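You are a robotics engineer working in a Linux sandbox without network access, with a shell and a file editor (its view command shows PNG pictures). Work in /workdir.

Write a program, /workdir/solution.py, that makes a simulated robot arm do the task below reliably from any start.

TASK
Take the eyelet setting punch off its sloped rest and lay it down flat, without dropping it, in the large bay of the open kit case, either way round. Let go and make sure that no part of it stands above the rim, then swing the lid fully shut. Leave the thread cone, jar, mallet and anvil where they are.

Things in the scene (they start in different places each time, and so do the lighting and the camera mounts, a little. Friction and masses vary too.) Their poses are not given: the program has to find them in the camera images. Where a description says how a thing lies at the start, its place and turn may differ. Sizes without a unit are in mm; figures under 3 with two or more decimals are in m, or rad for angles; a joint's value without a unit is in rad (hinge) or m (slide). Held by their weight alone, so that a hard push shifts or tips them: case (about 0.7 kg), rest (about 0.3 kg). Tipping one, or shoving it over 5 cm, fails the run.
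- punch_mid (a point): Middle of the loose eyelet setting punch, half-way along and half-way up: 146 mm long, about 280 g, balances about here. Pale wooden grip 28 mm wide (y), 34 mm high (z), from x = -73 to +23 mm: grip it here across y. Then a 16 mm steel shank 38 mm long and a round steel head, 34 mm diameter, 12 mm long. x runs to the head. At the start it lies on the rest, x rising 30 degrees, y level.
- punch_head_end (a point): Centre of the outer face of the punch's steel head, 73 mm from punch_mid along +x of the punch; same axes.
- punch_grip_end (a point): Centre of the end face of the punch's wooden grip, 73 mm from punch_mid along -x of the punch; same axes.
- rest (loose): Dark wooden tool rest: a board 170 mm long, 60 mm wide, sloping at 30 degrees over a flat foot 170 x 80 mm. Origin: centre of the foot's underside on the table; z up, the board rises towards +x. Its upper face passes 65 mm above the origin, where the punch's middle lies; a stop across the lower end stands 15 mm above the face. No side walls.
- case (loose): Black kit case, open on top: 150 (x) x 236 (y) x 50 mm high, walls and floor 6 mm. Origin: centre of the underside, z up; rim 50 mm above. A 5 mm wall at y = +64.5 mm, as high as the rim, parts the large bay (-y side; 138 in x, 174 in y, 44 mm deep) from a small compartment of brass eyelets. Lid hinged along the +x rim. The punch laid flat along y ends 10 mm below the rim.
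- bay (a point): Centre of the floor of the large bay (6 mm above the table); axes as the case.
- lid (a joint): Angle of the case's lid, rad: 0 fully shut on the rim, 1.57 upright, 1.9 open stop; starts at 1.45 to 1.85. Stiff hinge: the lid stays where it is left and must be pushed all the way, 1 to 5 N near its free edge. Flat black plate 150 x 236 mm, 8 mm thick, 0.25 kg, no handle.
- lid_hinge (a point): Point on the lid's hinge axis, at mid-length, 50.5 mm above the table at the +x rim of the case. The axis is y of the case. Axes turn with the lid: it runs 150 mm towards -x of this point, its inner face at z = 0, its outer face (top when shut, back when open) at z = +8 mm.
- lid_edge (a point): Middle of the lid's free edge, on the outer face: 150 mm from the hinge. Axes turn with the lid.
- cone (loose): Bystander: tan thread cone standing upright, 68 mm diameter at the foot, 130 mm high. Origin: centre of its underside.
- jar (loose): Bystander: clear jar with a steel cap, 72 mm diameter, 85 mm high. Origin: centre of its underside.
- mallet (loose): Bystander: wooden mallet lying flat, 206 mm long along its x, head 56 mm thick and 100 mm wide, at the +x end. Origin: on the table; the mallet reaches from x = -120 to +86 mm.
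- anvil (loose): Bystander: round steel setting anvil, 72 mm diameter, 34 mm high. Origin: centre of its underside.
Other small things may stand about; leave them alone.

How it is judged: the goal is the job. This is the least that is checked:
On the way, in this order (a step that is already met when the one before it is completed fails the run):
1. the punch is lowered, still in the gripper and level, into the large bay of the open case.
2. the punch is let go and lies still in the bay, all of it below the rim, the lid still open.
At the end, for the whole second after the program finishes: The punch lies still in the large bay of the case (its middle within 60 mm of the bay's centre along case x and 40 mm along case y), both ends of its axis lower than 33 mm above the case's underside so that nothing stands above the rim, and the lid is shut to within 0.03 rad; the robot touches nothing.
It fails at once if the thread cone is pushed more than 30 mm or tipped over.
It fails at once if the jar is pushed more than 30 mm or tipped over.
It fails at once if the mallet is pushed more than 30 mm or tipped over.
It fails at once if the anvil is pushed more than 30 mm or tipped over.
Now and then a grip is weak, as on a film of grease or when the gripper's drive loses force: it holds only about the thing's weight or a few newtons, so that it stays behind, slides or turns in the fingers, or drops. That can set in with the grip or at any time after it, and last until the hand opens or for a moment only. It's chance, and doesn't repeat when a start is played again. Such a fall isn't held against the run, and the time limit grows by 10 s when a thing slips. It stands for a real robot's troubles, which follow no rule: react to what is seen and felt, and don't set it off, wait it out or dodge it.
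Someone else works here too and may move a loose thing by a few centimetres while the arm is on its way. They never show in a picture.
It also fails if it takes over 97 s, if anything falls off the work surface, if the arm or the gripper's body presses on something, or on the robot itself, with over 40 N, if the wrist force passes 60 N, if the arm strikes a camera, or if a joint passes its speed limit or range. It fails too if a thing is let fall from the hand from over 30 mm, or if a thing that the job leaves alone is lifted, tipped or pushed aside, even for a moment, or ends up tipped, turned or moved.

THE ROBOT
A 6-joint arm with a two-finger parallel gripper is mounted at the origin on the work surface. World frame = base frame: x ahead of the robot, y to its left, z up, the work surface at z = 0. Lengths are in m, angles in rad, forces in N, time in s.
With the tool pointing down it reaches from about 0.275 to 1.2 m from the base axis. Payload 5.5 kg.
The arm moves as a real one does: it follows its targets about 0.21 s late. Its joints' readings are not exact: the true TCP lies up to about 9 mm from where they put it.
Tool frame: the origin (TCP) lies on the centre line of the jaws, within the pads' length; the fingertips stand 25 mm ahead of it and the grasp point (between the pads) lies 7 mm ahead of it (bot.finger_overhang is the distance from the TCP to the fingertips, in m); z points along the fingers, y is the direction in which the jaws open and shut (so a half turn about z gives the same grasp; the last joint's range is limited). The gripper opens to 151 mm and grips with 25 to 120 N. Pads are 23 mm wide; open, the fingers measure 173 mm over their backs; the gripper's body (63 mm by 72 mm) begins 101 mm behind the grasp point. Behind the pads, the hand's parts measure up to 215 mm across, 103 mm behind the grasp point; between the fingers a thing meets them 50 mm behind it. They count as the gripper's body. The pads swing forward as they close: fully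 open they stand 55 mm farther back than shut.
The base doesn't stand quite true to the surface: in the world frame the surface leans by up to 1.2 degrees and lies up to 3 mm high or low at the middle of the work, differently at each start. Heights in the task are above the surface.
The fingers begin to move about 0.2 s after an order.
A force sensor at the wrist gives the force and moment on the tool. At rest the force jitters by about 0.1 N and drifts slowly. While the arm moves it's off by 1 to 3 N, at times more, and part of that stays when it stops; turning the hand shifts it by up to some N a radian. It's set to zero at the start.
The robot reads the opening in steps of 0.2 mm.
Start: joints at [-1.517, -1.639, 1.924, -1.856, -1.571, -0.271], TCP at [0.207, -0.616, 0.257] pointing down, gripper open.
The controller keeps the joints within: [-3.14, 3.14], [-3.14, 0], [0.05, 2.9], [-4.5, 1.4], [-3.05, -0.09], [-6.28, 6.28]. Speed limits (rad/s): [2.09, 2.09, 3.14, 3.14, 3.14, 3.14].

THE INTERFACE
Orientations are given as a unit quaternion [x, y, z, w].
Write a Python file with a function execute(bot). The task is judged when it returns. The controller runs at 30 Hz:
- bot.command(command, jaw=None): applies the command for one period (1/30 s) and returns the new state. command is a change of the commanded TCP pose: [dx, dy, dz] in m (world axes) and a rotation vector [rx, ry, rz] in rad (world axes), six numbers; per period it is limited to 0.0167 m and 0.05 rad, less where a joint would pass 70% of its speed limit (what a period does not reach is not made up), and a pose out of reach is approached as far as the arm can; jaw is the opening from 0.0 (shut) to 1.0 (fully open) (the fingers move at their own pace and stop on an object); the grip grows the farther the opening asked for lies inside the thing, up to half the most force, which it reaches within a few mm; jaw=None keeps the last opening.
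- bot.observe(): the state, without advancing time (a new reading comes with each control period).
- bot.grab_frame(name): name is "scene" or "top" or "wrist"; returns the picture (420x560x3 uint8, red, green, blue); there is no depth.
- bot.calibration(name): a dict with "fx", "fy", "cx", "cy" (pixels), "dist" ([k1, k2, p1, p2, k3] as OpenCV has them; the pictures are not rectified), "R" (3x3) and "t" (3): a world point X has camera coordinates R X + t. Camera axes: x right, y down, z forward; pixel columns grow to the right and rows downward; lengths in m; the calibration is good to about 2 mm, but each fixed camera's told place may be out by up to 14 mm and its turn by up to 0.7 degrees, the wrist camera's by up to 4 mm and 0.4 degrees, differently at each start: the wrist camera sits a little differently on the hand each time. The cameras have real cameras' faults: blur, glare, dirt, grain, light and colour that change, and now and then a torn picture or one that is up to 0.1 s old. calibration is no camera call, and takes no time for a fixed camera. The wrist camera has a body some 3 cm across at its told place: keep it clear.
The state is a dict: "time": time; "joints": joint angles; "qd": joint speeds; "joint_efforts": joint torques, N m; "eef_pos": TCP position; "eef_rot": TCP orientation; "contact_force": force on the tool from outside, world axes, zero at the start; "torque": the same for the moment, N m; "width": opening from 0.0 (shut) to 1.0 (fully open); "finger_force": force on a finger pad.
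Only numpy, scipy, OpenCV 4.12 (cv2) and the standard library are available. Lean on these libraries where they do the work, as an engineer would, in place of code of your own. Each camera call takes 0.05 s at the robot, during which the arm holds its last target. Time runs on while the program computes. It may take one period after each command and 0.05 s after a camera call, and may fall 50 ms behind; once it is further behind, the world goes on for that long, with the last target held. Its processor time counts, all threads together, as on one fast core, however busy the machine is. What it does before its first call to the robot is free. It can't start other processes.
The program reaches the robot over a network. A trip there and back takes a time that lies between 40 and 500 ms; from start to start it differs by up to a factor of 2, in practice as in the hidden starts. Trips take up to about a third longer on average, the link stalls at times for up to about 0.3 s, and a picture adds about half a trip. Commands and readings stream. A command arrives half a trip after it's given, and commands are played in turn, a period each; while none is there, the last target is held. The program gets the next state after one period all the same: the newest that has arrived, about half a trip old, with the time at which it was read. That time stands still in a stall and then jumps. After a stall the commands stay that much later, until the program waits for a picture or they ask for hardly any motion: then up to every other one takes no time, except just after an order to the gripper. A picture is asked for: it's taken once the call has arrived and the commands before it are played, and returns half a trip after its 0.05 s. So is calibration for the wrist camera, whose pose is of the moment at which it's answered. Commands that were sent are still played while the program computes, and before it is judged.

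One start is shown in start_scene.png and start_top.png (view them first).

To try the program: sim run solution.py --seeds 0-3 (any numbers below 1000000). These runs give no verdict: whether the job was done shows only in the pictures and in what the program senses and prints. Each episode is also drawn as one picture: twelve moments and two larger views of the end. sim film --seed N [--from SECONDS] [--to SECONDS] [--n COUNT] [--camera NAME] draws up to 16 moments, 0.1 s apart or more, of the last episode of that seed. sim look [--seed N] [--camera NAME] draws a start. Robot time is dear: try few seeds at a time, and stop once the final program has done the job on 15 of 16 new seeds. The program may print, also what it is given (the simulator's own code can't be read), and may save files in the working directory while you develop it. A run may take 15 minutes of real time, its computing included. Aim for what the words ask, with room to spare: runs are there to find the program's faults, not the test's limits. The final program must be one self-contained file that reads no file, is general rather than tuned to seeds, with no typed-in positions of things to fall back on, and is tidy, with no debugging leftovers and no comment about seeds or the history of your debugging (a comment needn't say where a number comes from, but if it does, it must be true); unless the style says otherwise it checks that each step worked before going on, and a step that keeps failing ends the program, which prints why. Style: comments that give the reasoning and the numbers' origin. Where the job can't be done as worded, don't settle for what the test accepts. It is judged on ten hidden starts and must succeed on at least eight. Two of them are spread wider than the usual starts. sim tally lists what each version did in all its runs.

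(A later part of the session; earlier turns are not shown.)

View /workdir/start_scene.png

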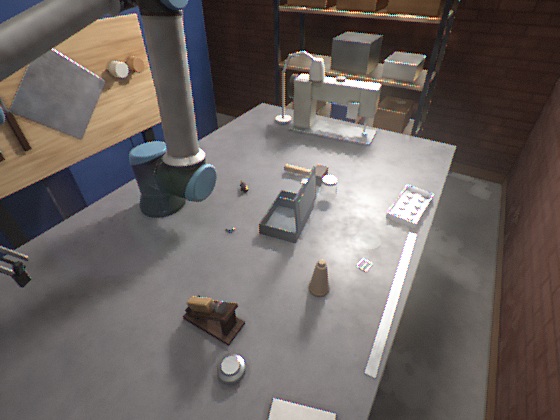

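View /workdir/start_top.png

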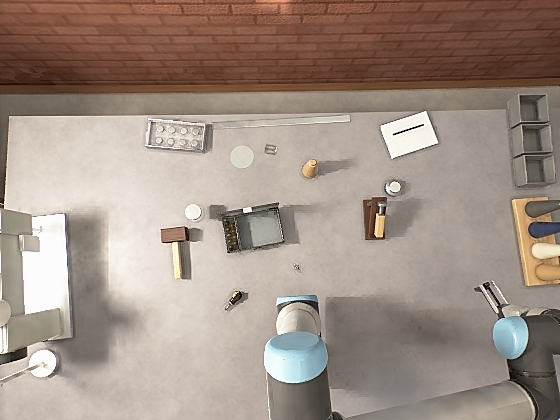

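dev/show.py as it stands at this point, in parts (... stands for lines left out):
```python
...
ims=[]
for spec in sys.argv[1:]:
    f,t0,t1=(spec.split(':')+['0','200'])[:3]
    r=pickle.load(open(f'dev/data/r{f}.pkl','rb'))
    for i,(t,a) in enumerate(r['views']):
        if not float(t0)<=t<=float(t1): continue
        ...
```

```bash
cd /workdir; cat > solution.py <<'E'
"""Lay the eyelet punch in the kit case and shut the lid.

The top camera gives rough places. Whatever the hand is about to touch is measured again with the
wrist camera, by fitting a model's edges to the picture: that cancels most of the arm's own error
and notices a thing that has been moved. Contacts are found by force. A punch that slips is looked
for and picked up again from where it lies.

Lengths are in m unless marked as mm. Sizes of things come from the task description unless a
comment says otherwise. A thing's pose q is (x, y, z, yaw, pitch, roll), the case's with the lid's
angle as a seventh number.
"""
import copy
import itertools
from collections import deque, namedtuple

import cv2
import numpy as np
from scipy.spatial.transform import Rotation

cv2.setNumThreads(1)  # all threads' time is charged, so more of them gain nothing
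MM = 1e-3


# ---------------------------------------------------------------- geometry

def shift(x=0.0, y=0.0, z=0.0):
    T = np.eye(4)
    T[:3, 3] = x, y, z
    return T


def frame(pos=(0, 0, 0), yaw=0.0, pitch=0.0, roll=0.0):
    """4x4 pose. A positive pitch lowers the x axis."""
    T = shift(*pos)
    T[:3, :3] = Rotation.from_euler("ZYX", [yaw, pitch, roll]).as_matrix()
    return T


def pose(q):
    return frame(q[:3], *q[3:6])


def apply(T, points):
    return np.asarray(points) @ T[:3, :3].T + T[:3, 3]


def unit(v):
    return v / (np.linalg.norm(v, axis=-1, keepdims=True) + 1e-12)


def grid(*axes):
    return np.array(list(itertools.product(*axes)), float)


def span(half, step):
    """Values a step apart from about -half to +half, zero among them."""
    n = round(half / step)
    return step * np.arange(-n, n + 1)


def square(half, step):
    """Level offsets that cover a square."""
    return grid(span(half, step), span(half, step), [0])


# ------------------------------------------------------------------ models

DARK, WOOD, STEEL = range(3)


class Blocks:
    """A rigid part made of boxes (x0, x1, y0, y1, z0, z1), with a point every `step` along its edges; mm."""

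    def __init__(self, look, step, *boxes):
        self.look = look
        boxes = np.array(boxes, float) * MM
        self.lo, self.hi = boxes[:, ::2], boxes[:, 1::2]
        points, tangents = [], []
        for lo, hi in zip(self.lo, self.hi):
            for a, b, c in ((0, 1, 2), (1, 2, 0), (2, 0, 1)):
                n = int((hi[a] - lo[a]) / (step * MM))
                p = np.zeros((4 * n, 3))
                p[:, [a, b, c]] = grid(np.linspace(lo[a], hi[a], 2 * n + 1)[1::2],
                                       (lo[b], hi[b]), (lo[c], hi[c])).reshape(-1, 3)
                # A real edge has material in one or three of the four quarters round it;
                # two or four is only a seam between boxes.
                quarters = grid((-1, 1), (-1, 1)) @ np.eye(3)[[b, c]] * 0.1 * MM
                real = sum((self.distance(p + d) <= 0).astype(int) for d in quarters) % 2 == 1
                points.append(p[real])
                tangents.append(np.tile(np.eye(3)[a], (real.sum(), 1)))
        self.points, self.tangents = np.vstack(points), np.vstack(tangents)

    def distance(self, p):
        gap = np.maximum(np.maximum(self.lo - p[:, None], p[:, None] - self.hi), 0)
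        return np.linalg.norm(gap, axis=2).min(axis=1)

    def edges(self, eye):
        return self.points, self.tangents

    def entry(self, eye, rays):
        """The t at which each ray (eye + t * ray) first meets the part; inf for a miss."""
        inverse = 1 / (rays.T[:, None, :] + 1e-12)
        a, b = (self.lo - eye).T[:, :, None] * inverse, (self.hi - eye).T[:, :, None] * inverse
        near, far = np.minimum(a, b).max(axis=0), np.maximum(a, b).min(axis=0)
        return np.where(near < far, near, np.inf).min(axis=0)


class Rod:
    """A steel cylinder along x, with the same two methods as Blocks for seeing it; mm."""
    look = STEEL

    def __init__(self, x0, x1, radius, step, rims):
        self.x0, self.x1, self.radius = x0 * MM, x1 * MM, radius * MM
        self.along = np.arange(x0 + step / 2, x1, step)[:, None] * MM * np.eye(3)[0]
        turn = np.arange(0, 2 * np.pi, step / radius) if rims else np.zeros(0)
        ring = np.c_[0 * turn, np.cos(turn), np.sin(turn)]
        self.points = np.vstack([ring * self.radius + [x, 0, 0] for x in (self.x0, self.x1)])
        self.tangents = np.tile(np.cross([1, 0, 0], ring), (2, 1))

    def edges(self, eye):
        side = self.radius * unit(np.array([0, -eye[2], eye[1]]))
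        return (np.vstack([self.along + side, self.along - side, self.points]),
                np.vstack([np.tile([1.0, 0, 0], (2 * len(self.along), 1)), self.tangents]))

    def entry(self, eye, rays):
        # Taken 2% thin, so that it does not hide its own outline.
        a, b = (rays[:, 1:] ** 2).sum(axis=1), rays[:, 1:] @ eye[1:]
        root = np.sqrt(np.maximum(b * b - a * (eye[1:] @ eye[1:] - (0.98 * self.radius) ** 2), 0))
        ends = (np.array([[self.x0], [self.x1]]) - eye[0]) / (rays[:, 0] + 1e-12)
        near = np.maximum((-b - root) / a, ends.min(axis=0))
        far = np.minimum((-b + root) / a, ends.max(axis=0))
        return np.where(near < far, near, np.inf)


SLOPE = np.radians(30)
BOARD_IN_REST = frame((0, 0, 0.065), pitch=-SLOPE)
PUNCH_IN_REST = BOARD_IN_REST @ shift(z=0.017)
GRIP_CENTRE = np.array([-0.025, 0, 0])  # the wood runs from x = -73 to +23 mm
PUNCH_ENDS = np.array([(-0.073, 0, 0), (0.073, 0, 0)])
HINGE = np.array([0.075, 0, 0.0505])
BAY_Y = -0.025  # the bay runs from y = -112 to +62 mm
BAY_HALF = np.array([0.069, 0.087])
LAID_HEIGHT = 0.023  # the 6 mm floor and half the punch's 34 mm


def lid_pose(case):
    return pose(case) @ frame(HINGE, pitch=case[6])


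def punch_parts(step):
    return [Blocks(WOOD, step, (-73, 23, -14, 14, -17, 17)),
            Rod(23, 61, 8, step, rims=False), Rod(61, 73, 17, step, rims=True)]


TRAY = Blocks(DARK, 12, (-75, 75, -118, 118, 0, 6),
              (-75, -69, -118, 118, 6, 50), (69, 75, -118, 118, 6, 50),
              (-69, 69, -118, -112, 6, 50), (-69, 69, 112, 118, 6, 50), (-69, 69, 62, 67, 6, 50))
LID = Blocks(DARK, 12, (-150, 0, -118, 118, 0, 8))
# The catch on the lid's free edge, and the thickness of the rest's boards, are judged from pictures.
CATCH = Blocks(STEEL, 12, (-153, -149, -18, 18, -14, 10))
BOARD = Blocks(DARK, 10, (-85, 85, -30, 30, -8, 0))
FOOT = Blocks(DARK, 10, (-85, 85, -40, 40, 0, 8))

Model = namedtuple("Model", "parts place")  # place(q) gives each part's pose
CASE = Model([TRAY, LID], lambda q: [pose(q), lid_pose(q)])
PUNCH = Model(punch_parts(4), lambda q: [pose(q)] * 3)
LOADED_REST = Model([FOOT, BOARD] + punch_parts(6), lambda q: [
    pose(q) @ T for T in (np.eye(4), BOARD_IN_REST, *[PUNCH_IN_REST] * 3)])


def punch_on(rest):
    return np.r_[(pose(rest) @ PUNCH_IN_REST)[:3, 3], rest[3], -SLOPE, 0]


def rest_under(punch):
    return np.r_[(pose(punch) @ np.linalg.inv(PUNCH_IN_REST))[:3, 3], punch[3], 0, 0]


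def lies_in_bay(case, punch):
    """Both ends inside the bay's walls and low. On a wall, an end's axis is at least 58 mm up."""
    ends = apply(np.linalg.inv(pose(case)) @ pose(punch), PUNCH_ENDS)
    inside = np.abs(ends[:, :2] - [0, BAY_Y]) < BAY_HALF + 0.005  # 5 mm for errors of sight
    return inside.all() and ends[:, 2].max() < 0.038


# ------------------------------------------------------------- edge fitting

# A fit's score is its mean edge response. Right fits in the wrist picture score 0.3 to 0.6.
GOOD_FIT = 0.22


class View:
    """An undistorted picture with its camera's pose. `hidden` lists convex hulls that block the view."""

    def __init__(self, picture, calibration, camera, hidden=()):
        c = calibration
        self.K = np.array([[c["fx"], 0, c["cx"]], [0, c["fy"], c["cy"]], [0, 0, 1]])
        self.camera, self.eye = camera, camera[:3, 3]
        self.P = self.K @ np.linalg.inv(camera)[:3]
        self.picture = cv2.undistort(picture, self.K, np.array(c["dist"], float))
        self.free = np.zeros(picture.shape[:2], np.uint8)
        self.free[5:-5, 5:-5] = 1
        for corners in hidden:
            cv2.fillConvexPoly(self.free, cv2.convexHull(self.project(corners).astype(np.int32)), 0)
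        # Grey things fill most of every picture: the median gives white balance and exposure.
        grey = np.median(self.picture[::4, ::4][self.free[::4, ::4] > 0], axis=0)
        red, green, blue = cv2.split(self.picture.astype(np.float32) / np.float32(grey + 1))
        # The constants added here keep the grain in dark places from being blown up.
        self.light = np.log((red + green + blue) / 3 + 0.15)
        self.brown = (red - green) / (red + green + 0.2)
        self.yellow = 1.5 * (np.minimum(red, green) - blue)
        self.fields = {}

    def relative_to(self, T):
        """The same picture, with the frame T taking the place of the world."""
        view = copy.copy(self)
        view.camera = np.linalg.inv(T) @ self.camera
        view.eye, view.P = view.camera[:3, 3], self.P @ T
        return view

    def project(self, points):
        p = points @ self.P[:, :3].T + self.P[:, 3]
        return p[..., :2] / np.maximum(p[..., 2:], 0.01)

    def at_height(self, pixel, z):
        ray = self.camera[:3, :3] @ np.linalg.solve(self.K, [*pixel, 1])
        return self.eye + ray * (z - self.eye[2]) / ray[2]

    def sample(self, channel, points):
        last = np.array(channel.shape[::-1]) - 1
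        u, v = np.clip(np.round(self.project(points)), 0, last).astype(int).T
        return channel[v, u]

    def gradients(self, blur):
        """Gradients of brightness, with those of yellowness stacked below.

        They are squashed to a length under 1 against the picture's own grain, so that a faint
        but clean edge counts nearly as much as a glaring one.
        """
        if blur not in self.fields:
            fields = []
            for channel in (self.light, self.yellow):
                smooth = cv2.GaussianBlur(channel, (0, 0), blur)
                gx, gy = (cv2.Sobel(smooth, cv2.CV_32F, *d, scale=blur / 8) for d in ((1, 0), (0, 1)))
                size = cv2.magnitude(gx, gy)
                gain = self.free / (size + 0.02 + 2 * np.median(size[::5, ::5]))
                fields.append(cv2.merge([gx * gain, gy * gain]))
            self.fields[blur] = np.vstack(fields)
        return self.fields[blur]


class Outline:
    """The edge points of a model at pose q that a view can see, and what should show there."""

    def __init__(self, model, q, view):
        self.view = view
        poses = model.place(q)
        inverses = [np.linalg.inv(T) for T in poses]
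        edges = [part.edges(apply(I, view.eye)) for part, I in zip(model.parts, inverses)]
        owner = np.concatenate([np.full(len(p), i) for i, (p, _) in enumerate(edges)])
        points = np.vstack([apply(T, p) for T, (p, _) in zip(poses, edges)])
        tangents = np.vstack([t @ T[:3, :3].T for T, (_, t) in zip(poses, edges)])

        # Cast a ray at each point, and one 1 mm to either side to learn what meets at the edge.
        rays = points - view.eye
        across = np.cross(rays, tangents)
        side = unit(across) * MM
        all_rays = np.vstack([rays, rays + side, rays - side])
        entry = np.array([part.entry(apply(I, view.eye), all_rays @ I[:3, :3].T)
                          for part, I in zip(model.parts, inverses)])
        depth = entry.min(axis=0).reshape(3, -1)
        looks = np.array([part.look for part in model.parts])
        met = np.where(np.isfinite(depth), looks[entry.argmin(axis=0)].reshape(3, -1), -1)
        reach = np.linalg.norm(rays, axis=1)
        end_on = np.linalg.norm(across, axis=1) < 0.4 * reach
        seen = (depth[0] > 1 - MM / reach) & ~end_on & (view.sample(view.free, points) > 0)

        pixels = view.project(points)
        along = unit(view.project(points + tangents * MM) - pixels)
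        normals = np.c_[-along[:, 1], along[:, 0]]
        normals *= np.sign(((view.project(points + side) - pixels) * normals).sum(axis=1))[:, None]

        # A dark thing is darker than the bench or the wood beside it. Other edges may go either
        # way, and weigh half. The wood's outline counts a second time, as a step in yellowness.
        pale = (met < 0) | (met == WOOD)
        light = (pale[1] & (met[2] == DARK)).astype(int) - (pale[2] & (met[1] == DARK))
        yellow = (met[1] == WOOD).astype(int) - (met[2] == WOOD)
        by_light, by_yellow = np.flatnonzero(seen), np.flatnonzero(seen & (yellow != 0))
        use = np.r_[by_light, by_yellow]
        self.sign = np.r_[light[by_light], yellow[by_yellow]]
        self.row = np.repeat([0, view.free.shape[0]], [len(by_light), len(by_yellow)])
        self.weight = np.where(self.sign != 0, 1.0, 0.5)
        self.points, self.pixels, self.normals = points[use], pixels[use], normals[use]
        self.owner, self.local = owner[use], np.vstack([p for p, _ in edges])[use]

    def pixels_at(self, poses):
        T = np.array(poses)[self.owner]
        return self.view.project(np.einsum("nij,nj->ni", T[:, :3, :3], self.local) + T[:, :3, 3])

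    def response(self, pixels, blur):
        """How well the picture shows each point's edge at pixels[point, trial]: -0.2 to 1."""
        if not len(pixels):
            return np.zeros(pixels.shape[:2])
        v = np.clip(pixels[..., 1], 0, self.view.free.shape[0] - 1) + self.row[:, None]
        g = cv2.remap(self.view.gradients(blur), pixels[..., 0].astype(np.float32), v.astype(np.float32),
                      cv2.INTER_LINEAR)
        nx, ny = self.normals.T.astype(np.float32)[:, :, None]
        across, along = g[..., 0] * nx + g[..., 1] * ny, g[..., 1] * nx - g[..., 0] * ny
        sign = self.sign[:, None].astype(np.float32)
        # Taking off the gradient along the edge leaves grain and clutter with a mean near zero.
        return np.maximum(np.where(sign != 0, across * sign, np.abs(across)) - 0.7 * np.abs(along), -0.2)


def ranked(fits):
    return sorted(fits, key=lambda fit: -fit[0])


def search(model, views, guesses, offsets, blur):
    """Slide each guess over the offsets; returns (score, q) for each guess, the best first."""
    fits = []
    for q in guesses:
        # Starting with 20 blank points keeps a model that is hardly in view from scoring well.
        total, weight = np.zeros(len(offsets)), 20
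        for view in views:
            o = Outline(model, q, view)
            motion = np.stack([view.project(o.points + d * MM) - o.pixels for d in np.eye(3)], 1) / MM
            total += o.weight @ o.response(o.pixels[:, None] + offsets @ motion, blur)
            weight += o.weight.sum()
        best = np.array(q, float)
        best[:3] += offsets[total.argmax()]
        fits.append((total.max() / weight, best))
    return ranked(fits)


def refine(model, views, q, prior, spread, reaches=(6, 4, 3, 2, 2)):
    """Pull the model's edges on to the pictures' by Gauss-Newton steps; returns (score, q).

    Each step matches edges up to its reach, in pixels. `spread` is how far each number of q is
    expected to lie from the prior; 0 holds it fixed.
    """
    q, spread = np.array(q, float), np.array(spread, float)
    loose = np.flatnonzero(spread)
    for reach in reaches:
        steps = span(reach + 1, 0.5)
        nudged = [model.place(q + 1e-4 * np.eye(len(q))[i]) for i in loose]
        H = np.diag(spread[loose] ** -2)
        b = H @ (prior - q)[loose]
        for view in views:
            o = Outline(model, q, view)
            r = o.response(o.pixels[:, None] + steps[:, None] * o.normals[:, None], 1.0)
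            peak = (r[:, 1:-1] >= r[:, :-2]) & (r[:, 1:-1] >= r[:, 2:])
            merit = np.maximum(r[:, 1:-1], 0) * peak * np.exp(-(steps[1:-1] / reach) ** 2)
            # Neighbouring points share their errors, so each counts as a fifth of a measurement.
            w = 0.2 * o.weight * merit.max(axis=1) ** 2
            J = np.stack([((o.pixels_at(p) - o.pixels) * o.normals).sum(axis=1) for p in nudged], 1) / 1e-4
            H += J.T @ (w[:, None] * J)
            b += J.T @ (w * steps[1:-1][merit.argmax(axis=1)])
        q[loose] += np.linalg.solve(H, b)
    return search(model, views, [q], np.zeros((1, 3)), 1.0)[0]


def locate(model, views, prior, variants, offsets, spread):
    """Search round a prior pose, refine the three best starts and keep the best."""
    starts = search(model, views, prior + variants, offsets, 2.5)
    return ranked(refine(model, views, q, prior, spread) for _, q in starts[:3])[0]


def angles(yaw=(0,), pitch=(0,), roll=(0,), *lid):
    """Changes of q that leave its place alone."""
    return grid([0], [0], [0], yaw, pitch, roll, *lid)


# ----------------------------------------------------------- finding things

def spots(view, channel, size, z, count):
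    """Places at height z, in front of the arm, where a channel stands out over a patch of that size."""
    n = int(size * view.K[0, 0] / (view.eye[2] - z)) | 1
    strength = cv2.blur(channel, (n, n)) - cv2.blur(channel, (3 * n, 3 * n))
    v, u = np.nonzero((strength == cv2.dilate(strength, np.ones((n, n)))) & (strength > 0.02))
    kept = []
    for i in np.argsort(-strength[v, u]):
        p = view.at_height((u[i], v[i]), z)
        if (p[0] > 0.1 and 0.25 < np.hypot(p[0], p[1]) < 0.95
                and all(np.linalg.norm(p - k) > 1.5 * size for k in kept)):
            kept.append(p)
            if len(kept) == count:
                break
    return kept


def woodenness(view, punch):
    """0 to 1: is the grip yellow, and does the yellow end where the grip does?

    The mallet's handle has the same colour and about the same width, but is half as long again.
    """
    grip, shank, beyond = (
        np.median(view.sample(view.yellow, apply(pose(punch), grid(np.linspace(*x, 5), span(0.004, 0.004), [0]))))
        for x in ((-0.058, 0), (0.042, 0.058), (-0.104, -0.088)))
    return np.clip((grip - max(shank, beyond, 0)) / max(grip, 0.1), 0, 1)


def brownness(view, punch):
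    """0 to 1: is there dark wood, not mere shadow, on both sides of the punch?"""
    board = apply(pose(punch), grid(span(0.06, 0.01), (-0.024, 0.024), [-0.017]))
    return np.clip(np.median(view.sample(view.brown, board)) / 0.08, 0, 1)


def turned_round(punch):
    """The pose that leaves the grip where it is and has the head at its other end."""
    return np.r_[apply(pose(punch), 2 * GRIP_CENTRE), punch[3] + np.pi, -punch[4], punch[5]]


def right_way_round(views, punch):
    """The grip fits equally well either way: the edges of the shank and head decide."""
    def steel_shown(q):
        # Each may lie up to 2 pixels off. Chance then gives about 0.15, which is taken off.
        total = 0
        for view in views:
            o = Outline(PUNCH, q, view)
            r = o.response(o.pixels[:, None] + span(2, 1)[:, None] * o.normals[:, None], 1.0)
            total += (r.max(axis=1) - 0.15)[o.owner > 0].sum()
        return total
    return max((punch, turned_round(punch)), key=steel_shown)


def survey_case(view):
    """Candidates for the case in the top picture, the best first."""
    starts = []
    for x, y, _ in spots(view, -view.light, 0.14, 0.05, 4):
        # 1.65 is the middle of the lid's starting range.
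        guesses = [x, y, 0, 0, 0, 0, 1.65] + angles(span(1.5, 0.15), [0], [0], [0])
        starts += search(CASE, [view], guesses, square(0.072, 0.008), 1.5)[:2]
    fits = []
    for _, q in ranked(starts)[:3]:
        guesses = q + angles(span(0.06, 0.06), [0], [0], span(0.2, 0.1))
        q = search(CASE, [view], guesses, square(0.016, 0.004), 1.0)[0][1]
        fits.append(refine(CASE, [view], q, q, (0.02, 0.02, 0, 0.1, 0, 0, 0.1), (2, 2)))
    return [q for _, q in ranked(fits)]


def survey_rest(view):
    """Candidates for the rest, with the punch on it, in the top picture, the best first."""
    fits = []
    for x, y, _ in spots(view, view.yellow, 0.04, 0.08, 6):
        # The middle of the wood lies 30 mm down the slope from the rest's origin.
        guesses = [(x + 0.03 * np.cos(a), y + 0.03 * np.sin(a), 0, a, 0, 0) for a in span(3.0, 0.2)]
        q = search(LOADED_REST, [view], guesses, square(0.03, 0.005), 1.0)[0][1]
        score, q = refine(LOADED_REST, [view], q, q, (0.02, 0.02, 0, 0.2, 0, 0), (2, 2))
        fits.append((score + 0.15 * (woodenness(view, punch_on(q)) + brownness(view, punch_on(q))), q))
    return [q for _, q in ranked(fits)]


def survey_punch(view, count, blur):
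    """The most punch-like of `count` yellow spots in one picture, or None. Its height is only rough."""
    fits = []
    for p in spots(view, view.yellow * view.free, 0.04, 0.04, count):
        # It is tried on the bench and at the height of the rest or the rim.
        guesses = [(*view.at_height(view.project(p), z) - apply(frame(yaw=a), GRIP_CENTRE), a, 0, 0)
                   for a in np.arange(-np.pi, np.pi, np.pi / 15) for z in (0.02, 0.07)]
        for _, q in search(PUNCH, [view], guesses, square(0.03, 0.005), blur)[:3]:
            score, q = refine(PUNCH, [view], q, q, (0.05, 0.05, 0.03, 0.2, 0.3, 0), (2.5 * blur, 1.5 * blur, 2))
            q = right_way_round([view], q)
            fits.append((score * woodenness(view, q), q))
    return ranked(fits)[0][1] if fits and ranked(fits)[0][0] > 0.15 else None


def triangulate_punch(views, punch):
    """Fit height, slope and roll too, sliding along the first view's line of sight."""
    ray = views[0].eye - punch[:3]
    offsets = grid(span(0.07, 0.005), span(0.009, 0.003), span(0.009, 0.003)) @ [ray / ray[2], (1, 0, 0), (0, 1, 0)]
    guesses = np.r_[punch[:4], 0, 0] + angles(span(0.1, 0.1), span(0.75, 0.25), (0, np.pi / 2))
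    starts = search(PUNCH, views, guesses, offsets, 2.5)
    score, q = ranked(refine(PUNCH, views, q, q, (0.05, 0.05, 0.05, 0.2, 0.3, 0.2)) for _, q in starts[:4])[0]
    return score, right_way_round(views, q)


# ------------------------------------------------------------------ the arm

PERIOD = 1 / 30
FULL_OPENING = 0.151
# At full grip the 28 mm wood reads 26 mm, so its 34 mm side reads 32 and the 16 mm shank about 14.
ON_WOOD = (0.022, 0.038)
ON_WIDE_SIDE = 0.029
EMPTY = 0.008


def down(pos, heading):
    """Tool pointing down, with its x axis (the camera's side) towards the heading."""
    return frame(pos, heading, roll=np.pi)


# Turns a thing's frame (z up, x to the punch's head) into the tool's, with the camera over the
# wood, which shows far better than the steel. It is its own inverse.
FLIP = down((0, 0, 0), np.pi)


def to_knot(T):
    """A tool pose as numbers that can be interpolated: place, heading, and tilt as a rotation vector."""
    x, y, _, _ = Rotation.from_matrix(T[:3, :3]).as_quat()
    # The last joint stands at base angle minus heading. Headings from -5 to +1.28 keep it in range.
    heading = (2 * np.arctan2(y, x) + 5.0) % (2 * np.pi) - 5.0
    tilt = Rotation.from_matrix(T[:3, :3] @ down((0, 0, 0), heading)[:3, :3].T).as_rotvec()
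    return np.r_[T[:3, 3], heading, tilt]


def from_knot(knot):
    T = down(knot[:3], knot[3])
    T[:3, :3] = Rotation.from_rotvec(knot[4:]).as_matrix() @ T[:3, :3]
    return T


def between(A, B, count):
    return [from_knot(k) for k in np.linspace(to_knot(A), to_knot(B), count)]


def at_level(T, z):
    return shift(z=z - T[2, 3]) @ T


def hand_hulls(opening):
    """Hulls round the fingers, links and palm in the tool frame, sized to cover them in the wrist picture."""
    half = opening / 2
    finger = grid((-0.015, 0.015), (half - 0.003, half + 0.016), (-0.04, 0.027))
    links = np.vstack([grid((-0.02, 0.02), (half - 0.003, half + 0.042), (-0.032, -0.06)),
                       grid((-0.022, 0.022), (0.005, 0.045), (-0.11,))])
    palm = grid((-0.022, 0.022), (-0.045, 0.045), (-0.105, -0.14))
    return [finger, finger * [1, -1, 1], links, links * [1, -1, 1], palm]


class Arm:
    """Keeps the commanded pose, which the robot takes only as changes, and moves it smoothly."""

    def __init__(self, bot):
        self.bot = bot
        self.state = bot.observe()
        self.target = self.pose()
        self.jaw = None
        self.forces = deque([self.state["contact_force"]], maxlen=8)
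        self.last_held = self.state["eef_pos"]
        self.calibration = {name: bot.calibration(name) for name in ("top", "wrist")}
        # The wrist camera's told pose follows the tool's rigidly, so asking once is enough.
        self.mount = np.linalg.inv(self.target) @ self.told_pose("wrist")

    def told_pose(self, camera):
        T = shift(*self.calibration[camera]["t"])
        T[:3, :3] = self.calibration[camera]["R"]
        return np.linalg.inv(T)

    def pose(self):
        T = shift(*self.state["eef_pos"])
        T[:3, :3] = Rotation.from_quat(self.state["eef_rot"]).as_matrix()
        return T

    def opening(self):
        return self.state["width"] * FULL_OPENING

    def pushed(self, limit):
        """A test for the wrist force having changed by more than the limit since now."""
        before = np.mean(self.forces, axis=0)
        return lambda: np.linalg.norm(np.mean(list(self.forces)[-2:], axis=0) - before) > limit

    def step(self, T=None):
        T = self.target if T is None else T
        turn = Rotation.from_matrix(T[:3, :3] @ self.target[:3, :3].T).as_rotvec()
        self.state = self.bot.command(np.r_[T[:3, 3] - self.target[:3, 3], turn], self.jaw)
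        self.target = T
        self.forces.append(self.state["contact_force"])
        if self.opening() > ON_WOOD[0]:
            self.last_held = self.state["eef_pos"]

    def settle(self):
        """Wait until the arm has caught up with its target."""
        for _ in range(60):
            self.step()
            if (np.linalg.norm(self.state["eef_pos"] - self.target[:3, 3]) < MM
                    and np.abs(self.state["qd"]).max() < 0.012):
                return
        # After 2 s it has stopped elsewhere, so the controller has cut some commands short.
        self.target = self.pose()

    def halt(self):
        """Take the target, which runs ahead of the arm, back to where the arm was last read."""
        here = self.pose()
        gap = np.linalg.norm(here[:3, 3] - self.target[:3, 3])
        turn = Rotation.from_matrix(here[:3, :3] @ self.target[:3, :3].T).magnitude()
        for T in between(self.target, here, 2 + int(max(gap / 0.01, turn / 0.03)))[1:]:
            self.step(T)
        self.settle()

    def move(self, *poses, speed=0.35, blocked=None, abandon=None):
        """Go through the poses. Returns False if blocked() or abandon() ended the move early."""
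        knots = np.array([to_knot(T) for T in (self.target, *poses)])
        d = np.diff(knots, axis=0)
        # 0.35 m/s and 1.1 rad/s keep the joints under the 70% of their limits where commands are cut.
        turning = (np.abs(d[:, 3]) + np.linalg.norm(d[:, 4:], axis=1)) / 1.1
        times = np.r_[0, np.cumsum(np.maximum(np.linalg.norm(d[:, :3], axis=1) / speed, turning) + 1e-6)]
        # A moving average over up to 0.4 s ramps the speed and rounds the corners.
        window = int(np.clip(speed / 0.02, 1, 12))
        clock = np.arange(2 - window, times[-1] / PERIOD + window) * PERIOD
        path = [np.convolve(np.interp(clock, times, k), np.ones(window) / window, "valid") for k in knots.T]
        for knot in np.transpose(path):
            self.step(from_knot(knot))
            if blocked and blocked():
                self.halt()
                return False
            if abandon and abandon():
                return False
        return True

    def feel(self, goal, touching):
        """Creep straight towards the goal until touching(); returns whether that happened.

        Hard contact builds about 16 N per mm (measured), and news of it can be half a second
        late. So the target may lead the last reading by only 1.6 mm, which bounds the force near
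        26 N whatever the delay. Beyond that lead it crawls at 0.6 mm/s, so as never to stick.
        """
        start = self.target
        way = goal[:3, 3] - start[:3, 3]
        length, direction, gone = np.linalg.norm(way), unit(way), 0.0
        while not touching():
            if gone >= length:
                self.settle()
                return touching()
            read = (self.state["eef_pos"] - start[:3, 3]) @ direction
            gone += np.clip(read + 1.6 * MM - gone, 0.02 * MM, 0.4 * MM)
            self.step(shift(*direction * gone) @ start)
        self.halt()
        return True

    def set_opening(self, opening, wait=False):
        """Order an opening, and perhaps wait until the fingers have moved and stopped again."""
        self.jaw = opening / FULL_OPENING
        start, recent = self.opening(), deque(maxlen=5)
        for _ in range(50 if wait else 0):
            read_at = self.state["time"]
            self.step()
            if self.state["time"] > read_at:  # in a stall the same reading comes again
                recent.append(self.opening())
            if len(recent) == 5 and np.ptp(recent) < 0.5 * MM and abs(self.opening() - start) > 3 * MM:
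                return

    def look(self, camera="wrist"):
        self.settle()
        picture = self.bot.grab_frame(camera)
        if camera != "wrist":
            return View(picture, self.calibration[camera], self.told_pose(camera))
        self.state = self.bot.observe()
        T = self.pose()
        hand = [apply(T, hull) for hull in hand_hulls(self.opening())]
        return View(picture, self.calibration[camera], T @ self.mount, hand)


# ---------------------------------------------------------------- planning

SAFE_HEIGHT = 0.26  # the fingertips pass 30 mm over the upright lid, the tallest thing
CARRY_HEIGHT = 0.17  # the punch passes over the 130 mm cone
GRIP_DEPTH = 0.014  # TCP above the axis: the tips reach 11 mm below it, 6 mm short of the support
STAND_OFF = 0.055  # the tips wait 27 mm above the wood for a last look
OPENING = 0.056
# The punch is laid 20 mm off the bay's centre, away from the lid. The opened fingers then clear the
# front wall by 17 mm, and their links a lid that leans in by as much or more.
LAY_X = -0.02


def hand_points(opening):
    """Points on the fingers, links, body and camera in the tool frame; the links judged from pictures."""
    h = opening / 2 / MM
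    return Blocks(STEEL, 5, (-12, 12, h, h + 11, -12, 25), (-12, 12, -h - 11, -h, -12, 25),
                  (-12, 12, h, h + 22, -32, -12), (-12, 12, -h - 22, -h, -32, -12),
                  (-20, 20, -h - 38, h + 38, -94, -32), (-36, 36, -45, 45, -200, -94),
                  (72, 108, -27, 9, -216, -180)).points


def clearance(points, poses, obstacles):
    """Least distance from points on the tool, at any of its poses, to (part, pose) obstacles."""
    world = np.vstack([apply(T, points) for T in poses])
    return min(part.distance(apply(np.linalg.inv(T), world)).min() for part, T in obstacles)


def lid_obstacles(case):
    return [(LID, lid_pose(case)), (CATCH, lid_pose(case))]


def within_reach(T):
    """Keeps the wrist, 374 mm behind the TCP (fitted to joint readings), outside the inner limit of 275 mm."""
    wrist = T[:3, 3] - 0.374 * T[:3, 2]
    return np.hypot(*wrist[:2]) > 0.29


def plan_grasp(punch, case, rest):
    """(tool pose, opening) of the grasp with room that is nearest to square-on at the balance point.

    The jaws stay level whichever side the punch lies on. Leaning along it keeps the wrist away from
    the base when the rest is near. Returns None if the hand fits nowhere.
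    """
    axis = frame(punch[:3], punch[3], punch[4])
    width = 0.028 * abs(np.cos(punch[5])) + 0.034 * abs(np.sin(punch[5]))
    obstacles = lid_obstacles(case) + [(TRAY, pose(case)), (FOOT, pose(rest)), (BOARD, pose(rest) @ BOARD_IN_REST)]
    hands = [(opening, hand_points(opening)) for opening in (OPENING, width + 0.016, width + 0.01)]
    for along, lean in grid((0, -0.015, 0.008, -0.03, -0.05), (0, 0.15, -0.15, 0.3, -0.3, 0.5, -0.5)):
        # Leaning lowers one corner of the pads, so the hand stays a little higher.
        T = axis @ frame((along, 0, 0), pitch=lean) @ shift(z=GRIP_DEPTH + 0.008 * abs(lean)) @ FLIP
        approach = [T @ shift(z=-STAND_OFF * k) for k in (0, 0.5, 1, 2)]
        if T[2, 2] < -0.8 and within_reach(approach[2]):
            for opening, points in hands:
                if clearance(points, approach[:1], obstacles) > 0.003 and clearance(points, approach, obstacles) > 0.003:
                    return T, opening
    return None


def over_bay(case, held, x, height):
    """Tool pose that puts the held punch level along case y, its middle at (x, bay centre, height).

    The camera faces the bay's outer end wall, whose outline is the clearest. The tool makes up for
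    a punch that has turned in the fingers by up to 0.7 rad; beyond that the links would meet the rim.
    """
    punch = frame((x, BAY_Y, height), np.pi / 2, held[4] - np.clip(held[4], -0.7, 0.7))
    return pose(case) @ punch @ np.linalg.inv(frame(held[:3], 0, held[4])) @ FLIP


def plan_carry(start, held, case):
    """Poses from the start to just above the bay: straight, else round the lid, else over it."""
    # The hand stays 100 mm in front of the lid's edge, which leaves it 48 mm if the case has been moved.
    x = min(LAY_X - 0.005, HINGE[0] - 0.15 * np.cos(case[6]) - 0.1)
    hover = over_bay(case, held, x, 0.1)
    up, arrival = at_level(start, max(start[2, 3], CARRY_HEIGHT)), at_level(hover, CARRY_HEIGHT)
    side = np.clip(apply(np.linalg.inv(pose(case)), start[:3, 3])[1], -0.19, 0.19)
    corners = [shift(*pose(case)[:3, :3] @ [back, side - BAY_Y, 0]) @ arrival for back in (-0.02, -0.06)]
    punch = np.vstack([apply(FLIP @ pose(held), part.points) for part in PUNCH.parts])
    load = np.vstack([hand_points(0.03), punch])[::3]
    for route in [[up, arrival]] + [[up, corner, arrival] for corner in corners if within_reach(corner)]:
        passed = [T for A, B in zip(route, route[1:]) for T in between(A, B, 12)]
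        if clearance(load, passed, lid_obstacles(case)) > 0.025:
            return route + [hover]
    return [at_level(T, SAFE_HEIGHT + 0.02) for T in (up, arrival)] + [hover]


def behind_lid(case, angle, radius):
    """Pose of the shut, upright hand whose leading corner is on the lid's back, `radius` from the hinge."""
    a = min(angle, np.pi / 2)
    corner = HINGE + radius * np.array([-np.cos(a), 0, np.sin(a)]) + 0.008 * np.array([np.sin(a), 0, np.cos(a)])
    # A lid that leans back meets the side of the fingers with its free edge instead.
    corner[0] += 0.15 * max(-np.cos(angle), 0)
    # The TCP is half a pad's width behind that corner and 25 mm above it.
    return pose(case) @ down(corner + [0.0115, 0, 0.025], np.pi)


# ----------------------------------------------------------------- the job

class Failure(Exception):
    """A step keeps failing: the program ends."""


class Mishap(Exception):
    """The punch has to be looked for again, near `where`."""

    def __init__(self, what, where):
        super().__init__(what)
        self.where = np.array(where[:3])


class Job:
    def __init__(self, bot):
        self.arm = Arm(bot)
        self.home = self.arm.target
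        self.case = self.rest = None
        self.lowered = False  # whether the punch, when last held, had been taken below the rim

    def say(self, text):
        print(f"{self.arm.state['time']:5.1f} s  {text}")

    def travel(self, goal):
        """Go to a pose above everything on the bench, rising and sinking straight."""
        arm = self.arm
        via = [at_level(T, SAFE_HEIGHT) for T in (arm.target, goal) if T[2, 3] < SAFE_HEIGHT - 0.02]
        if not arm.move(*via, goal, blocked=arm.pushed(20)):
            raise Failure("the hand met something on its way")

    def look_from(self, T):
        """A wrist picture from an upright pose, moved outwards if it is too near the base."""
        T = T.copy()
        T[:2, 3] *= max(1, 0.31 / np.hypot(*T[:2, 3]))
        self.travel(T)
        return self.arm.look()

    # -- looking. The search ranges of 60 to 70 mm and about 0.2 rad cover the top camera's error
    # together with a thing having been moved by a few centimetres.

    def track_case(self, view, lids=None):
        """Update the case from a view. Height and lid are held unless lid angles to try are given."""
        variants = angles(span(0.18, 0.06), [0], [0], [0] if lids is None else lids - self.case[6])
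        height, lid = (0.0005, 0.02) if lids is None else (0.01, 1.0)
        score, q = locate(CASE, [view], self.case, variants, square(0.07, 0.005), (0.05, 0.05, height, 0.2, 0, 0, lid))
        if score > GOOD_FIT:
            self.case = q
        return score > GOOD_FIT

    def overlook_case(self, lids=None):
        """Look at the whole case, from where it fills the picture above the fingers; the view or None."""
        for height in (0.34, 0.38):
            view = self.look_from(pose(self.case) @ down((0.06, 0, height), np.pi))
            if self.track_case(view, lids):
                return view
        return None

    def find_case(self, candidates):
        for self.case in candidates:
            if self.overlook_case(np.linspace(1.45, 1.85, 5)):
                return
        raise Failure("the case was not found")

    @staticmethod
    def track_punch(punch, views, height, pitch):
        """Fit the newest view; returns (score, punch, the views that still hold).

        Earlier views add depth, unless the punch has moved since. Height and pitch are spreads.
        """
        score, q = locate(PUNCH, views[-1:], punch, angles(span(0.3, 0.1)), square(0.06, 0.004),
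                          (0.05, 0.05, height, 0.2, pitch, 0.01))
        if len(views) > 1 and np.linalg.norm(q[:2] - punch[:2]) < 0.008 and abs(q[3] - punch[3]) < 0.08:
            return score, refine(PUNCH, views, q, q, (0.05, 0.05, 0.012, 0.2, pitch, 0.01))[1], views
        return score, q, views[-1:]

    def find_punch_on_rest(self, candidates):
        """Two views 100 mm apart across the axis give the punch's height to about 3 mm."""
        for rest in candidates[:3]:
            side = np.sign(apply(np.linalg.inv(pose(rest)), self.arm.target[:3, 3])[1])
            punch, views = punch_on(rest), []
            for spot in ((0.03, 0.08 * side, 0.28), (0.035, -0.02 * side, 0.25)):
                views.append(self.look_from(pose(rest) @ down(spot, np.pi)))
                score, fitted, views = self.track_punch(punch, views, 0.012, 0.01)
                if score > GOOD_FIT:
                    punch = fitted
            if score > GOOD_FIT and min(woodenness(views[-1], punch), brownness(views[-1], punch)) > 0.3:
                return punch, views
        raise Failure("the punch was not found on its rest")

    def find_loose_punch(self, near):
        """Find the punch in any pose: round where it was lost, or else with the top camera."""
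        arm = self.arm
        arm.move(shift(z=0.06) @ arm.target, speed=0.2)
        arm.set_opening(OPENING)
        # The case may have been moved or knocked, and a grasp beside its walls needs them exactly.
        view = self.overlook_case() if np.linalg.norm(near[:2] - self.case[:2]) < 0.2 else None
        for attempt in range(5):
            centred = view is None
            view = view or self.look_from(down((near[0] + 0.02, near[1], 0.41), np.pi))
            punch = survey_punch(view, 3, 2.5)
            if punch is not None:
                near = apply(pose(punch), GRIP_CENTRE)
                # The head can only be told from the butt if both places for it are in view.
                heads = np.array([apply(pose(q), PUNCH_ENDS[1]) for q in (punch, turned_round(punch))])
                if view.sample(view.free, heads).all() or attempt > 1:
                    side = np.sign(apply(np.linalg.inv(pose(punch)), view.eye)[1])
                    above = frame((*punch[:2], 0), punch[3]) @ down((0.03, -0.08 * side, 0.28), np.pi)
                    views = [view, self.look_from(above)]
                    score, punch = triangulate_punch(views, punch)
                    if score > GOOD_FIT and woodenness(views[1], punch) > 0.4:
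                        return punch, views
            elif centred:
                self.travel(self.home)
                punch = survey_punch(arm.look("top"), 6, 1.0)
                near = near if punch is None else punch[:3]
            view = None
        raise Failure("the punch was lost and not found again")

    # -- picking up

    def pick(self, punch, views, on_rest):
        """Grip the punch; returns its pose q in the hand (tool frame @ FLIP), or None for lack of room."""
        arm = self.arm
        # Look from the stand-off, and aim again for as long as that shows the punch somewhere else.
        for attempt in range(5):
            if on_rest:
                self.rest = rest_under(punch)
            plan = plan_grasp(punch, self.case, self.rest)
            if plan is None:
                return None
            grasp, opening = plan
            arm.set_opening(opening)
            ready = grasp @ shift(z=-STAND_OFF)
            if attempt == 0:
                self.travel(ready)
            else:
                aimed = np.linalg.norm(ready[:3, 3] - arm.target[:3, 3]) < 0.01
                arm.move(ready, speed=0.12)
                if aimed:
                    break
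            score, seen, views = self.track_punch(punch, views + [arm.look()], 0.003, 0.01 if on_rest else 0.04)
            if score < GOOD_FIT:
                raise Mishap("the punch is not where it was", punch)
            punch = seen
        else:
            raise Mishap("the punch's place would not settle", punch)

        if not arm.move(grasp @ shift(z=-0.003), speed=0.05, blocked=arm.pushed(7)):
            arm.move(ready, speed=0.1)
            raise Mishap("a finger landed on something", punch)
        arm.settle()
        # The last 3 mm are felt for. If the tips touch, back off: the pads swing forward as they shut.
        if arm.feel(grasp, arm.pushed(4)):
            arm.move(arm.target @ shift(z=-0.003), speed=0.02)
            arm.settle()
        arm.set_opening(0, wait=True)
        if not ON_WOOD[0] < arm.opening() < ON_WOOD[1]:
            arm.set_opening(opening, wait=True)
            arm.move(ready, speed=0.1)
            raise Mishap("the fingers did not shut on the wood", punch)
        self.lowered = False
        self.say(f"punch gripped, opening {arm.opening() / MM:.0f} mm")
        # The jaws centre and align it, which leaves its place along x and z and its pitch.
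        T = np.linalg.inv(arm.target @ FLIP) @ pose(punch)
        return np.array([T[0, 3], 0, T[2, 3], 0, -np.arcsin(T[2, 0]), np.pi / 2 * (arm.opening() > ON_WIDE_SIDE)])

    # -- laying down

    def check_hold(self):
        if self.arm.opening() < EMPTY:
            raise Mishap("the punch slipped out of the fingers", self.arm.last_held)

    def carry(self, *poses, speed, limit=15):
        """Move with the punch in hand. Returns False if a force over the limit stopped the move."""
        arm = self.arm
        arrived = arm.move(*poses, speed=speed, blocked=arm.pushed(limit), abandon=lambda: arm.opening() < EMPTY)
        self.check_hold()
        return arrived

    def track_in_hand(self, view, held):
        """The punch's pose in the hand, in case it has slid or turned there."""
        views = [view.relative_to(self.arm.pose() @ FLIP)]
        spread = (0.02, 0.003, 0.002, 0.02, 0.05, 0)
        score, stayed = refine(PUNCH, views, held, held, spread, (8, 6, 4, 3, 2))
        offsets = grid(span(0.05, 0.002), span(0.004, 0.002), span(0.01, 0.005))
        start = search(PUNCH, views, held + angles(pitch=span(1.2, 0.15)), offsets, 2.0)[0][1]
        other, moved = refine(PUNCH, views, start, start, spread)
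        if other > max(1.15 * score, GOOD_FIT):
            return moved
        if score < GOOD_FIT:
            return held
        # Seen from above, pitch is good to only about 0.06 rad: for less, the grasp is the better guide.
        if abs(stayed[4] - held[4]) < 0.09:
            stayed[[2, 4]] = held[[2, 4]]
        return stayed

    def aim_at_bay(self, held):
        """Measure case and punch in one picture until the punch hangs over its place; returns `held`."""
        arm = self.arm
        for attempt in range(5):
            view = arm.look()
            self.check_hold()
            if not self.track_case(view):
                self.carry(shift(z=0.03) @ arm.target, speed=0.15)
                continue
            held = self.track_in_hand(view, held)
            # At 90 mm the punch's underside is 23 mm above the rim.
            aim = over_bay(self.case, held, LAY_X, 0.09)
            # A small correction needs no second look; the bay is 14 mm longer than the punch at each end.
            error = np.linalg.inv(arm.target) @ aim
            aimed = np.linalg.norm(error[:2, 3]) < 0.012 and Rotation.from_matrix(error[:3, :3]).magnitude() < 0.1
            if self.carry(aim, speed=0.12) and aimed:
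                return held
        raise Failure("the punch could not be lined up with the bay")

    def lay(self, held):
        """Carry the punch to the bay, set it on the floor and let go; returns where it should lie."""
        arm = self.arm
        # Backing out 30 mm along the fingers clears the rest's 15 mm stop.
        clear = arm.target @ shift(z=-0.03)
        route = plan_carry(clear, held, self.case)
        if not (self.carry(clear, speed=0.08) and self.carry(*route, speed=0.25)):
            raise Failure("the punch met something on its way to the case")
        for attempt in range(3):
            held = self.aim_at_bay(held)
            seat = over_bay(self.case, held, LAY_X, LAID_HEIGHT)
            # The floor is felt up to 6 mm from where it is seen, so the last 10 mm are crept.
            if self.carry(shift(z=0.01) @ seat, speed=0.05, limit=7):
                break
            self.say("the punch met something above the floor")
            self.carry(over_bay(self.case, held, LAY_X, 0.1), speed=0.1, limit=40)
        else:
            raise Failure("the punch would not go down into the bay")
        arm.settle()
        self.check_hold()
        self.lowered = True
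        # The floor takes the punch's 2.7 N first; 4 N is clear of the sensor's error at a crawl.
        pushed = arm.pushed(4)
        touched = arm.feel(shift(z=-0.012) @ seat, lambda: pushed() or arm.opening() < EMPTY)
        self.check_hold()
        self.say(f"floor {'felt' if touched else 'not felt'} {(arm.target[2, 3] - seat[2, 3]) / MM:+.0f} mm "
                 "from where it was seen")
        laid = apply(arm.target @ FLIP, held[:3])
        arm.set_opening(max(arm.opening(), 0.026) + 0.014, wait=True)
        # Leave straight up, then away from the catch on the lid's edge.
        arm.move(shift(z=0.05) @ arm.target, over_bay(self.case, held, 2 * LAY_X, SAFE_HEIGHT), speed=0.2)
        return np.r_[laid, self.case[3] + np.pi / 2, 0, held[5]]

    def check_laid(self, punch):
        view = self.overlook_case()
        if view is None:
            raise Failure("the case was not seen after letting go")
        score, seen, _ = self.track_punch(punch, [view], 0.01, 0.1)
        if score < GOOD_FIT or not lies_in_bay(self.case, right_way_round([view], seen)):
            raise Mishap("the punch was not seen flat in the bay", punch)

    def stow_punch(self, punch, views):
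        for attempt in range(4):
            try:
                held = self.pick(punch, views, on_rest=attempt == 0)
                if held is not None:
                    return self.check_laid(self.lay(held))
                if not lies_in_bay(self.case, punch):
                    raise Failure("there is no room for the fingers round the punch")
                return self.say("NOT AS ASKED: the punch fell flat into the bay, too near a wall to be laid again")
            except Mishap as mishap:
                self.say(mishap)
                punch, views = self.find_loose_punch(mishap.where)
                # A punch that merely fell into the bay is picked up and laid properly.
                if self.lowered and lies_in_bay(self.case, punch):
                    return None
        raise Failure("four tries did not get the punch into the bay")

    # -- shutting the lid

    def push_lid(self):
        """Swing the lid down with the shut fingertips; returns whether the rim was felt."""
        arm = self.arm
        arm.set_opening(0)
        # Start 0.16 rad (24 mm) behind the lid, where the tips are still 45 mm above the cone, and stop
        # 0.1 rad (11 mm) short of the rim. The tips slide towards the hinge as they push, so that their
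        # friction presses the light case down rather than dragging it along.
        sweep = np.linspace(self.case[6] + 0.16, 0.1, 24)
        path = [behind_lid(self.case, a, np.interp(a, (0.5, 1.9), (0.112, 0.13))) for a in sweep]
        shut = behind_lid(self.case, 0, 0.112)
        self.travel(shift(z=0.07) @ path[0])
        if not arm.move(path[0], speed=0.1, blocked=arm.pushed(7)):
            return False
        # The hinge takes up to 7 N at this radius, friction adds to it and the sensor errs by 3 N.
        jammed, pressing = arm.pushed(20), arm.pushed(15)
        if arm.move(*path[1:-4], speed=0.07, blocked=jammed) and arm.move(*path[-4:], speed=0.04, blocked=jammed):
            arm.settle()
            felt = arm.feel(shift(z=-0.012) @ shut, pressing)
        else:
            felt = False
        # The rim is felt up to 4 mm above where it is seen; the thinnest part of the punch would add 12 or more.
        gap = arm.target[2, 3] - shut[2, 3]
        self.say(f"lid {'stopped' if felt else 'left'} {gap / MM:+.0f} mm from where the rim was seen")
        arm.move(shift(z=0.03) @ arm.target, speed=0.15)
        arm.settle()
        return felt and gap < 0.009

    def shut_lid(self):
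        for attempt in range(3):
            felt = self.push_lid()
            # From above, the lid's angle shows to about 0.03 rad: sight only backs up the feel.
            if self.overlook_case(np.r_[0, 0.15, np.linspace(0.3, 1.9, 9)]) is None:
                raise Failure("the case was not seen after pushing the lid")
            if felt and self.case[6] < 0.1:
                return
        raise Failure("the lid would not shut")

    def run(self):
        for attempt in range(3):
            top = self.arm.look("top")
            cases, rests = survey_case(top), survey_rest(top)
            if cases and rests:
                break
        self.arm.set_opening(OPENING)
        self.find_case(cases)
        self.stow_punch(*self.find_punch_on_rest(rests))
        self.say("the punch lies flat in the bay")
        self.shut_lid()
        self.say("the lid is shut")


def execute(bot):
    job = Job(bot)
    try:
        job.run()
    except Failure as failure:
        job.say(f"stopped: {failure}")
E
cat > dev/build.sh <<'E'
cd /workdir
cat solution.py dev/rec.py > dev/run.py
for n in 4 15 30 55 85 110 135 160; do (cat solution.py; echo "DROP_AT=$n"; cat dev/drop.py dev/rec.py) > dev/drop$n.py; done
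E
sh dev/build.sh
cat > dev/tl.py <<'E'
import sys,pickle,time;sys.path.insert(0,'.');sys.path.insert(0,'dev')
import numpy as np,cv2,solution as V
from solution import *
from util import *
np.set_printoptions(precision=3,suppress=True,linewidth=200)
for f in ('535068','587311','126786','186330'):
    r=pickle.load(open(f'dev/data/r{f}.pkl','rb'))
    for i,(t,a) in enumerate(r['views']):
        if t>18 and a[2][2,3]>.45 and i>0:
            v=View(*a);t0=time.process_time();q=survey_punch(v,3,2.5);dt=time.process_time()-t0
            def st(q):
                o=Outline(PUNCH,q,v);r=o.response(o.pixels[:, None] + span(2, 1)[:, None] * o.normals[:, None], 1.0);return (r.max(1)-.15)[o.owner>0].sum().round(1),(o.owner>0).sum()
            print(f,round(t,1),'%.2f'%dt,q,q is not None and (st(q),st(turned_round(q)),round(woodenness(v,q),2)))
# views with no loose punch but the mallet in them
for f in ('307019','286932','287121'):
    r=pickle.load(open(f'dev/data/r{f}.pkl','rb'));print(f,survey_punch(View(*r['views'][1][1]),3,2.5),survey_punch(View(*r['views'][0][1]),6,1.))
E
OMP_NUM_THREADS=1 python3 dev/tl.py
```

```text
535068 19.3 0.45 [ 0.352 -0.111  0.016  0.246  0.097  0.   ] ((np.float32(17.8), np.int64(49)), (np.float32(0.0), np.int64(0)), np.float32(1.0))
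535068 21.5 0.48 [ 0.357 -0.116  0.007  0.255 -0.058  0.   ] ((np.float32(2.3), np.int64(5)), (np.float32(-3.7), np.int64(50)), np.float32(0.99))
535068 80.4 0.53 [ 0.45   0.054  0.04  -1.314 -0.237  0.   ] ((np.float32(19.4), np.int64(49)), (np.float32(1.6), np.int64(50)), np.float32(1.0))
535068 82.6 0.55 [ 0.451  0.053  0.031 -1.321 -0.236  0.   ] ((np.float32(21.9), np.int64(52)), (np.float32(0.9), np.int64(54)), np.float32(1.0))
535068 84.2 0.52 [ 0.45   0.054  0.028 -1.308 -0.206  0.   ] ((np.float32(21.2), np.int64(56)), (np.float32(-0.8), np.int64(35)), np.float32(1.0))
587311 23.5 0.50 [ 0.54   0.192  0.031  1.3   -0.04   0.   ] ((np.float32(19.1), np.int64(50)), (np.float32(-1.5), np.int64(49)), np.float32(1.0))
587311 25.5 0.54 [0.54  0.183 0.079 1.344 0.194 0.   ] ((np.float32(18.6), np.int64(54)), (np.float32(-3.7), np.int64(46)), np.float32(1.0))
587311 37.1 0.51 [0.533 0.196 0.085 1.335 0.138 0.   ] ((np.float32(12.2), np.int64(49)), (np.float32(-4.0), np.int64(49)), np.float32(1.0))
587311 39.1 0.54 [ 0.533  0.191  0.033  1.404 -0.127  0.   ] ((np.float32(16.1), np.int64(48)), (np.float32(-2.0), np.int64(34)), np.float32(1.0))
126786 24.5 0.53 [ 0.506 -0.214  0.028  1.462  0.002  0.   ] ((np.float32(21.1), np.int64(50)), (np.float32(7.8), np.int64(50)), np.float32(1.0))
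126786 26.4 0.49 [ 0.503 -0.22   0.086  1.465  0.095  0.   ] ((np.float32(13.6), np.int64(48)), (np.float32(-1.9), np.int64(51)), np.float32(1.0))
186330 21.9 0.58 [ 0.43  -0.111  0.05   0.016  0.389  0.   ] ((np.float32(13.8), np.int64(57)), (np.float32(-2.5), np.int64(17)), np.float32(1.0))
186330 23.8 0.53 [ 0.436 -0.109  0.018  0.027 -0.055  0.   ] ((np.float32(19.0), np.int64(41)), (np.float32(-5.5), np.int64(50)), np.float32(1.0))
186330 52.8 0.57 [ 0.419 -0.311  0.102 -1.89   0.133  0.   ] ((np.float32(11.4), np.int64(56)), (np.float32(4.3), np.int64(50)), np.float32(1.0))
307019 [ 0.778 -0.022  0.018 -0.936 -0.024  0.   ] [ 0.607 -0.301  0.018 -0.204 -0.063  0.   ]
286932 [ 0.439  0.302  0.076 -0.251 -0.102  0.   ] [ 0.528 -0.296  0.019 -0.234 -0.045  0.   ]
287121 [ 0.815  0.004  0.02   0.408 -0.03   0.   ] [ 0.546  0.197  0.018  0.091 -0.017  0.   ]
```

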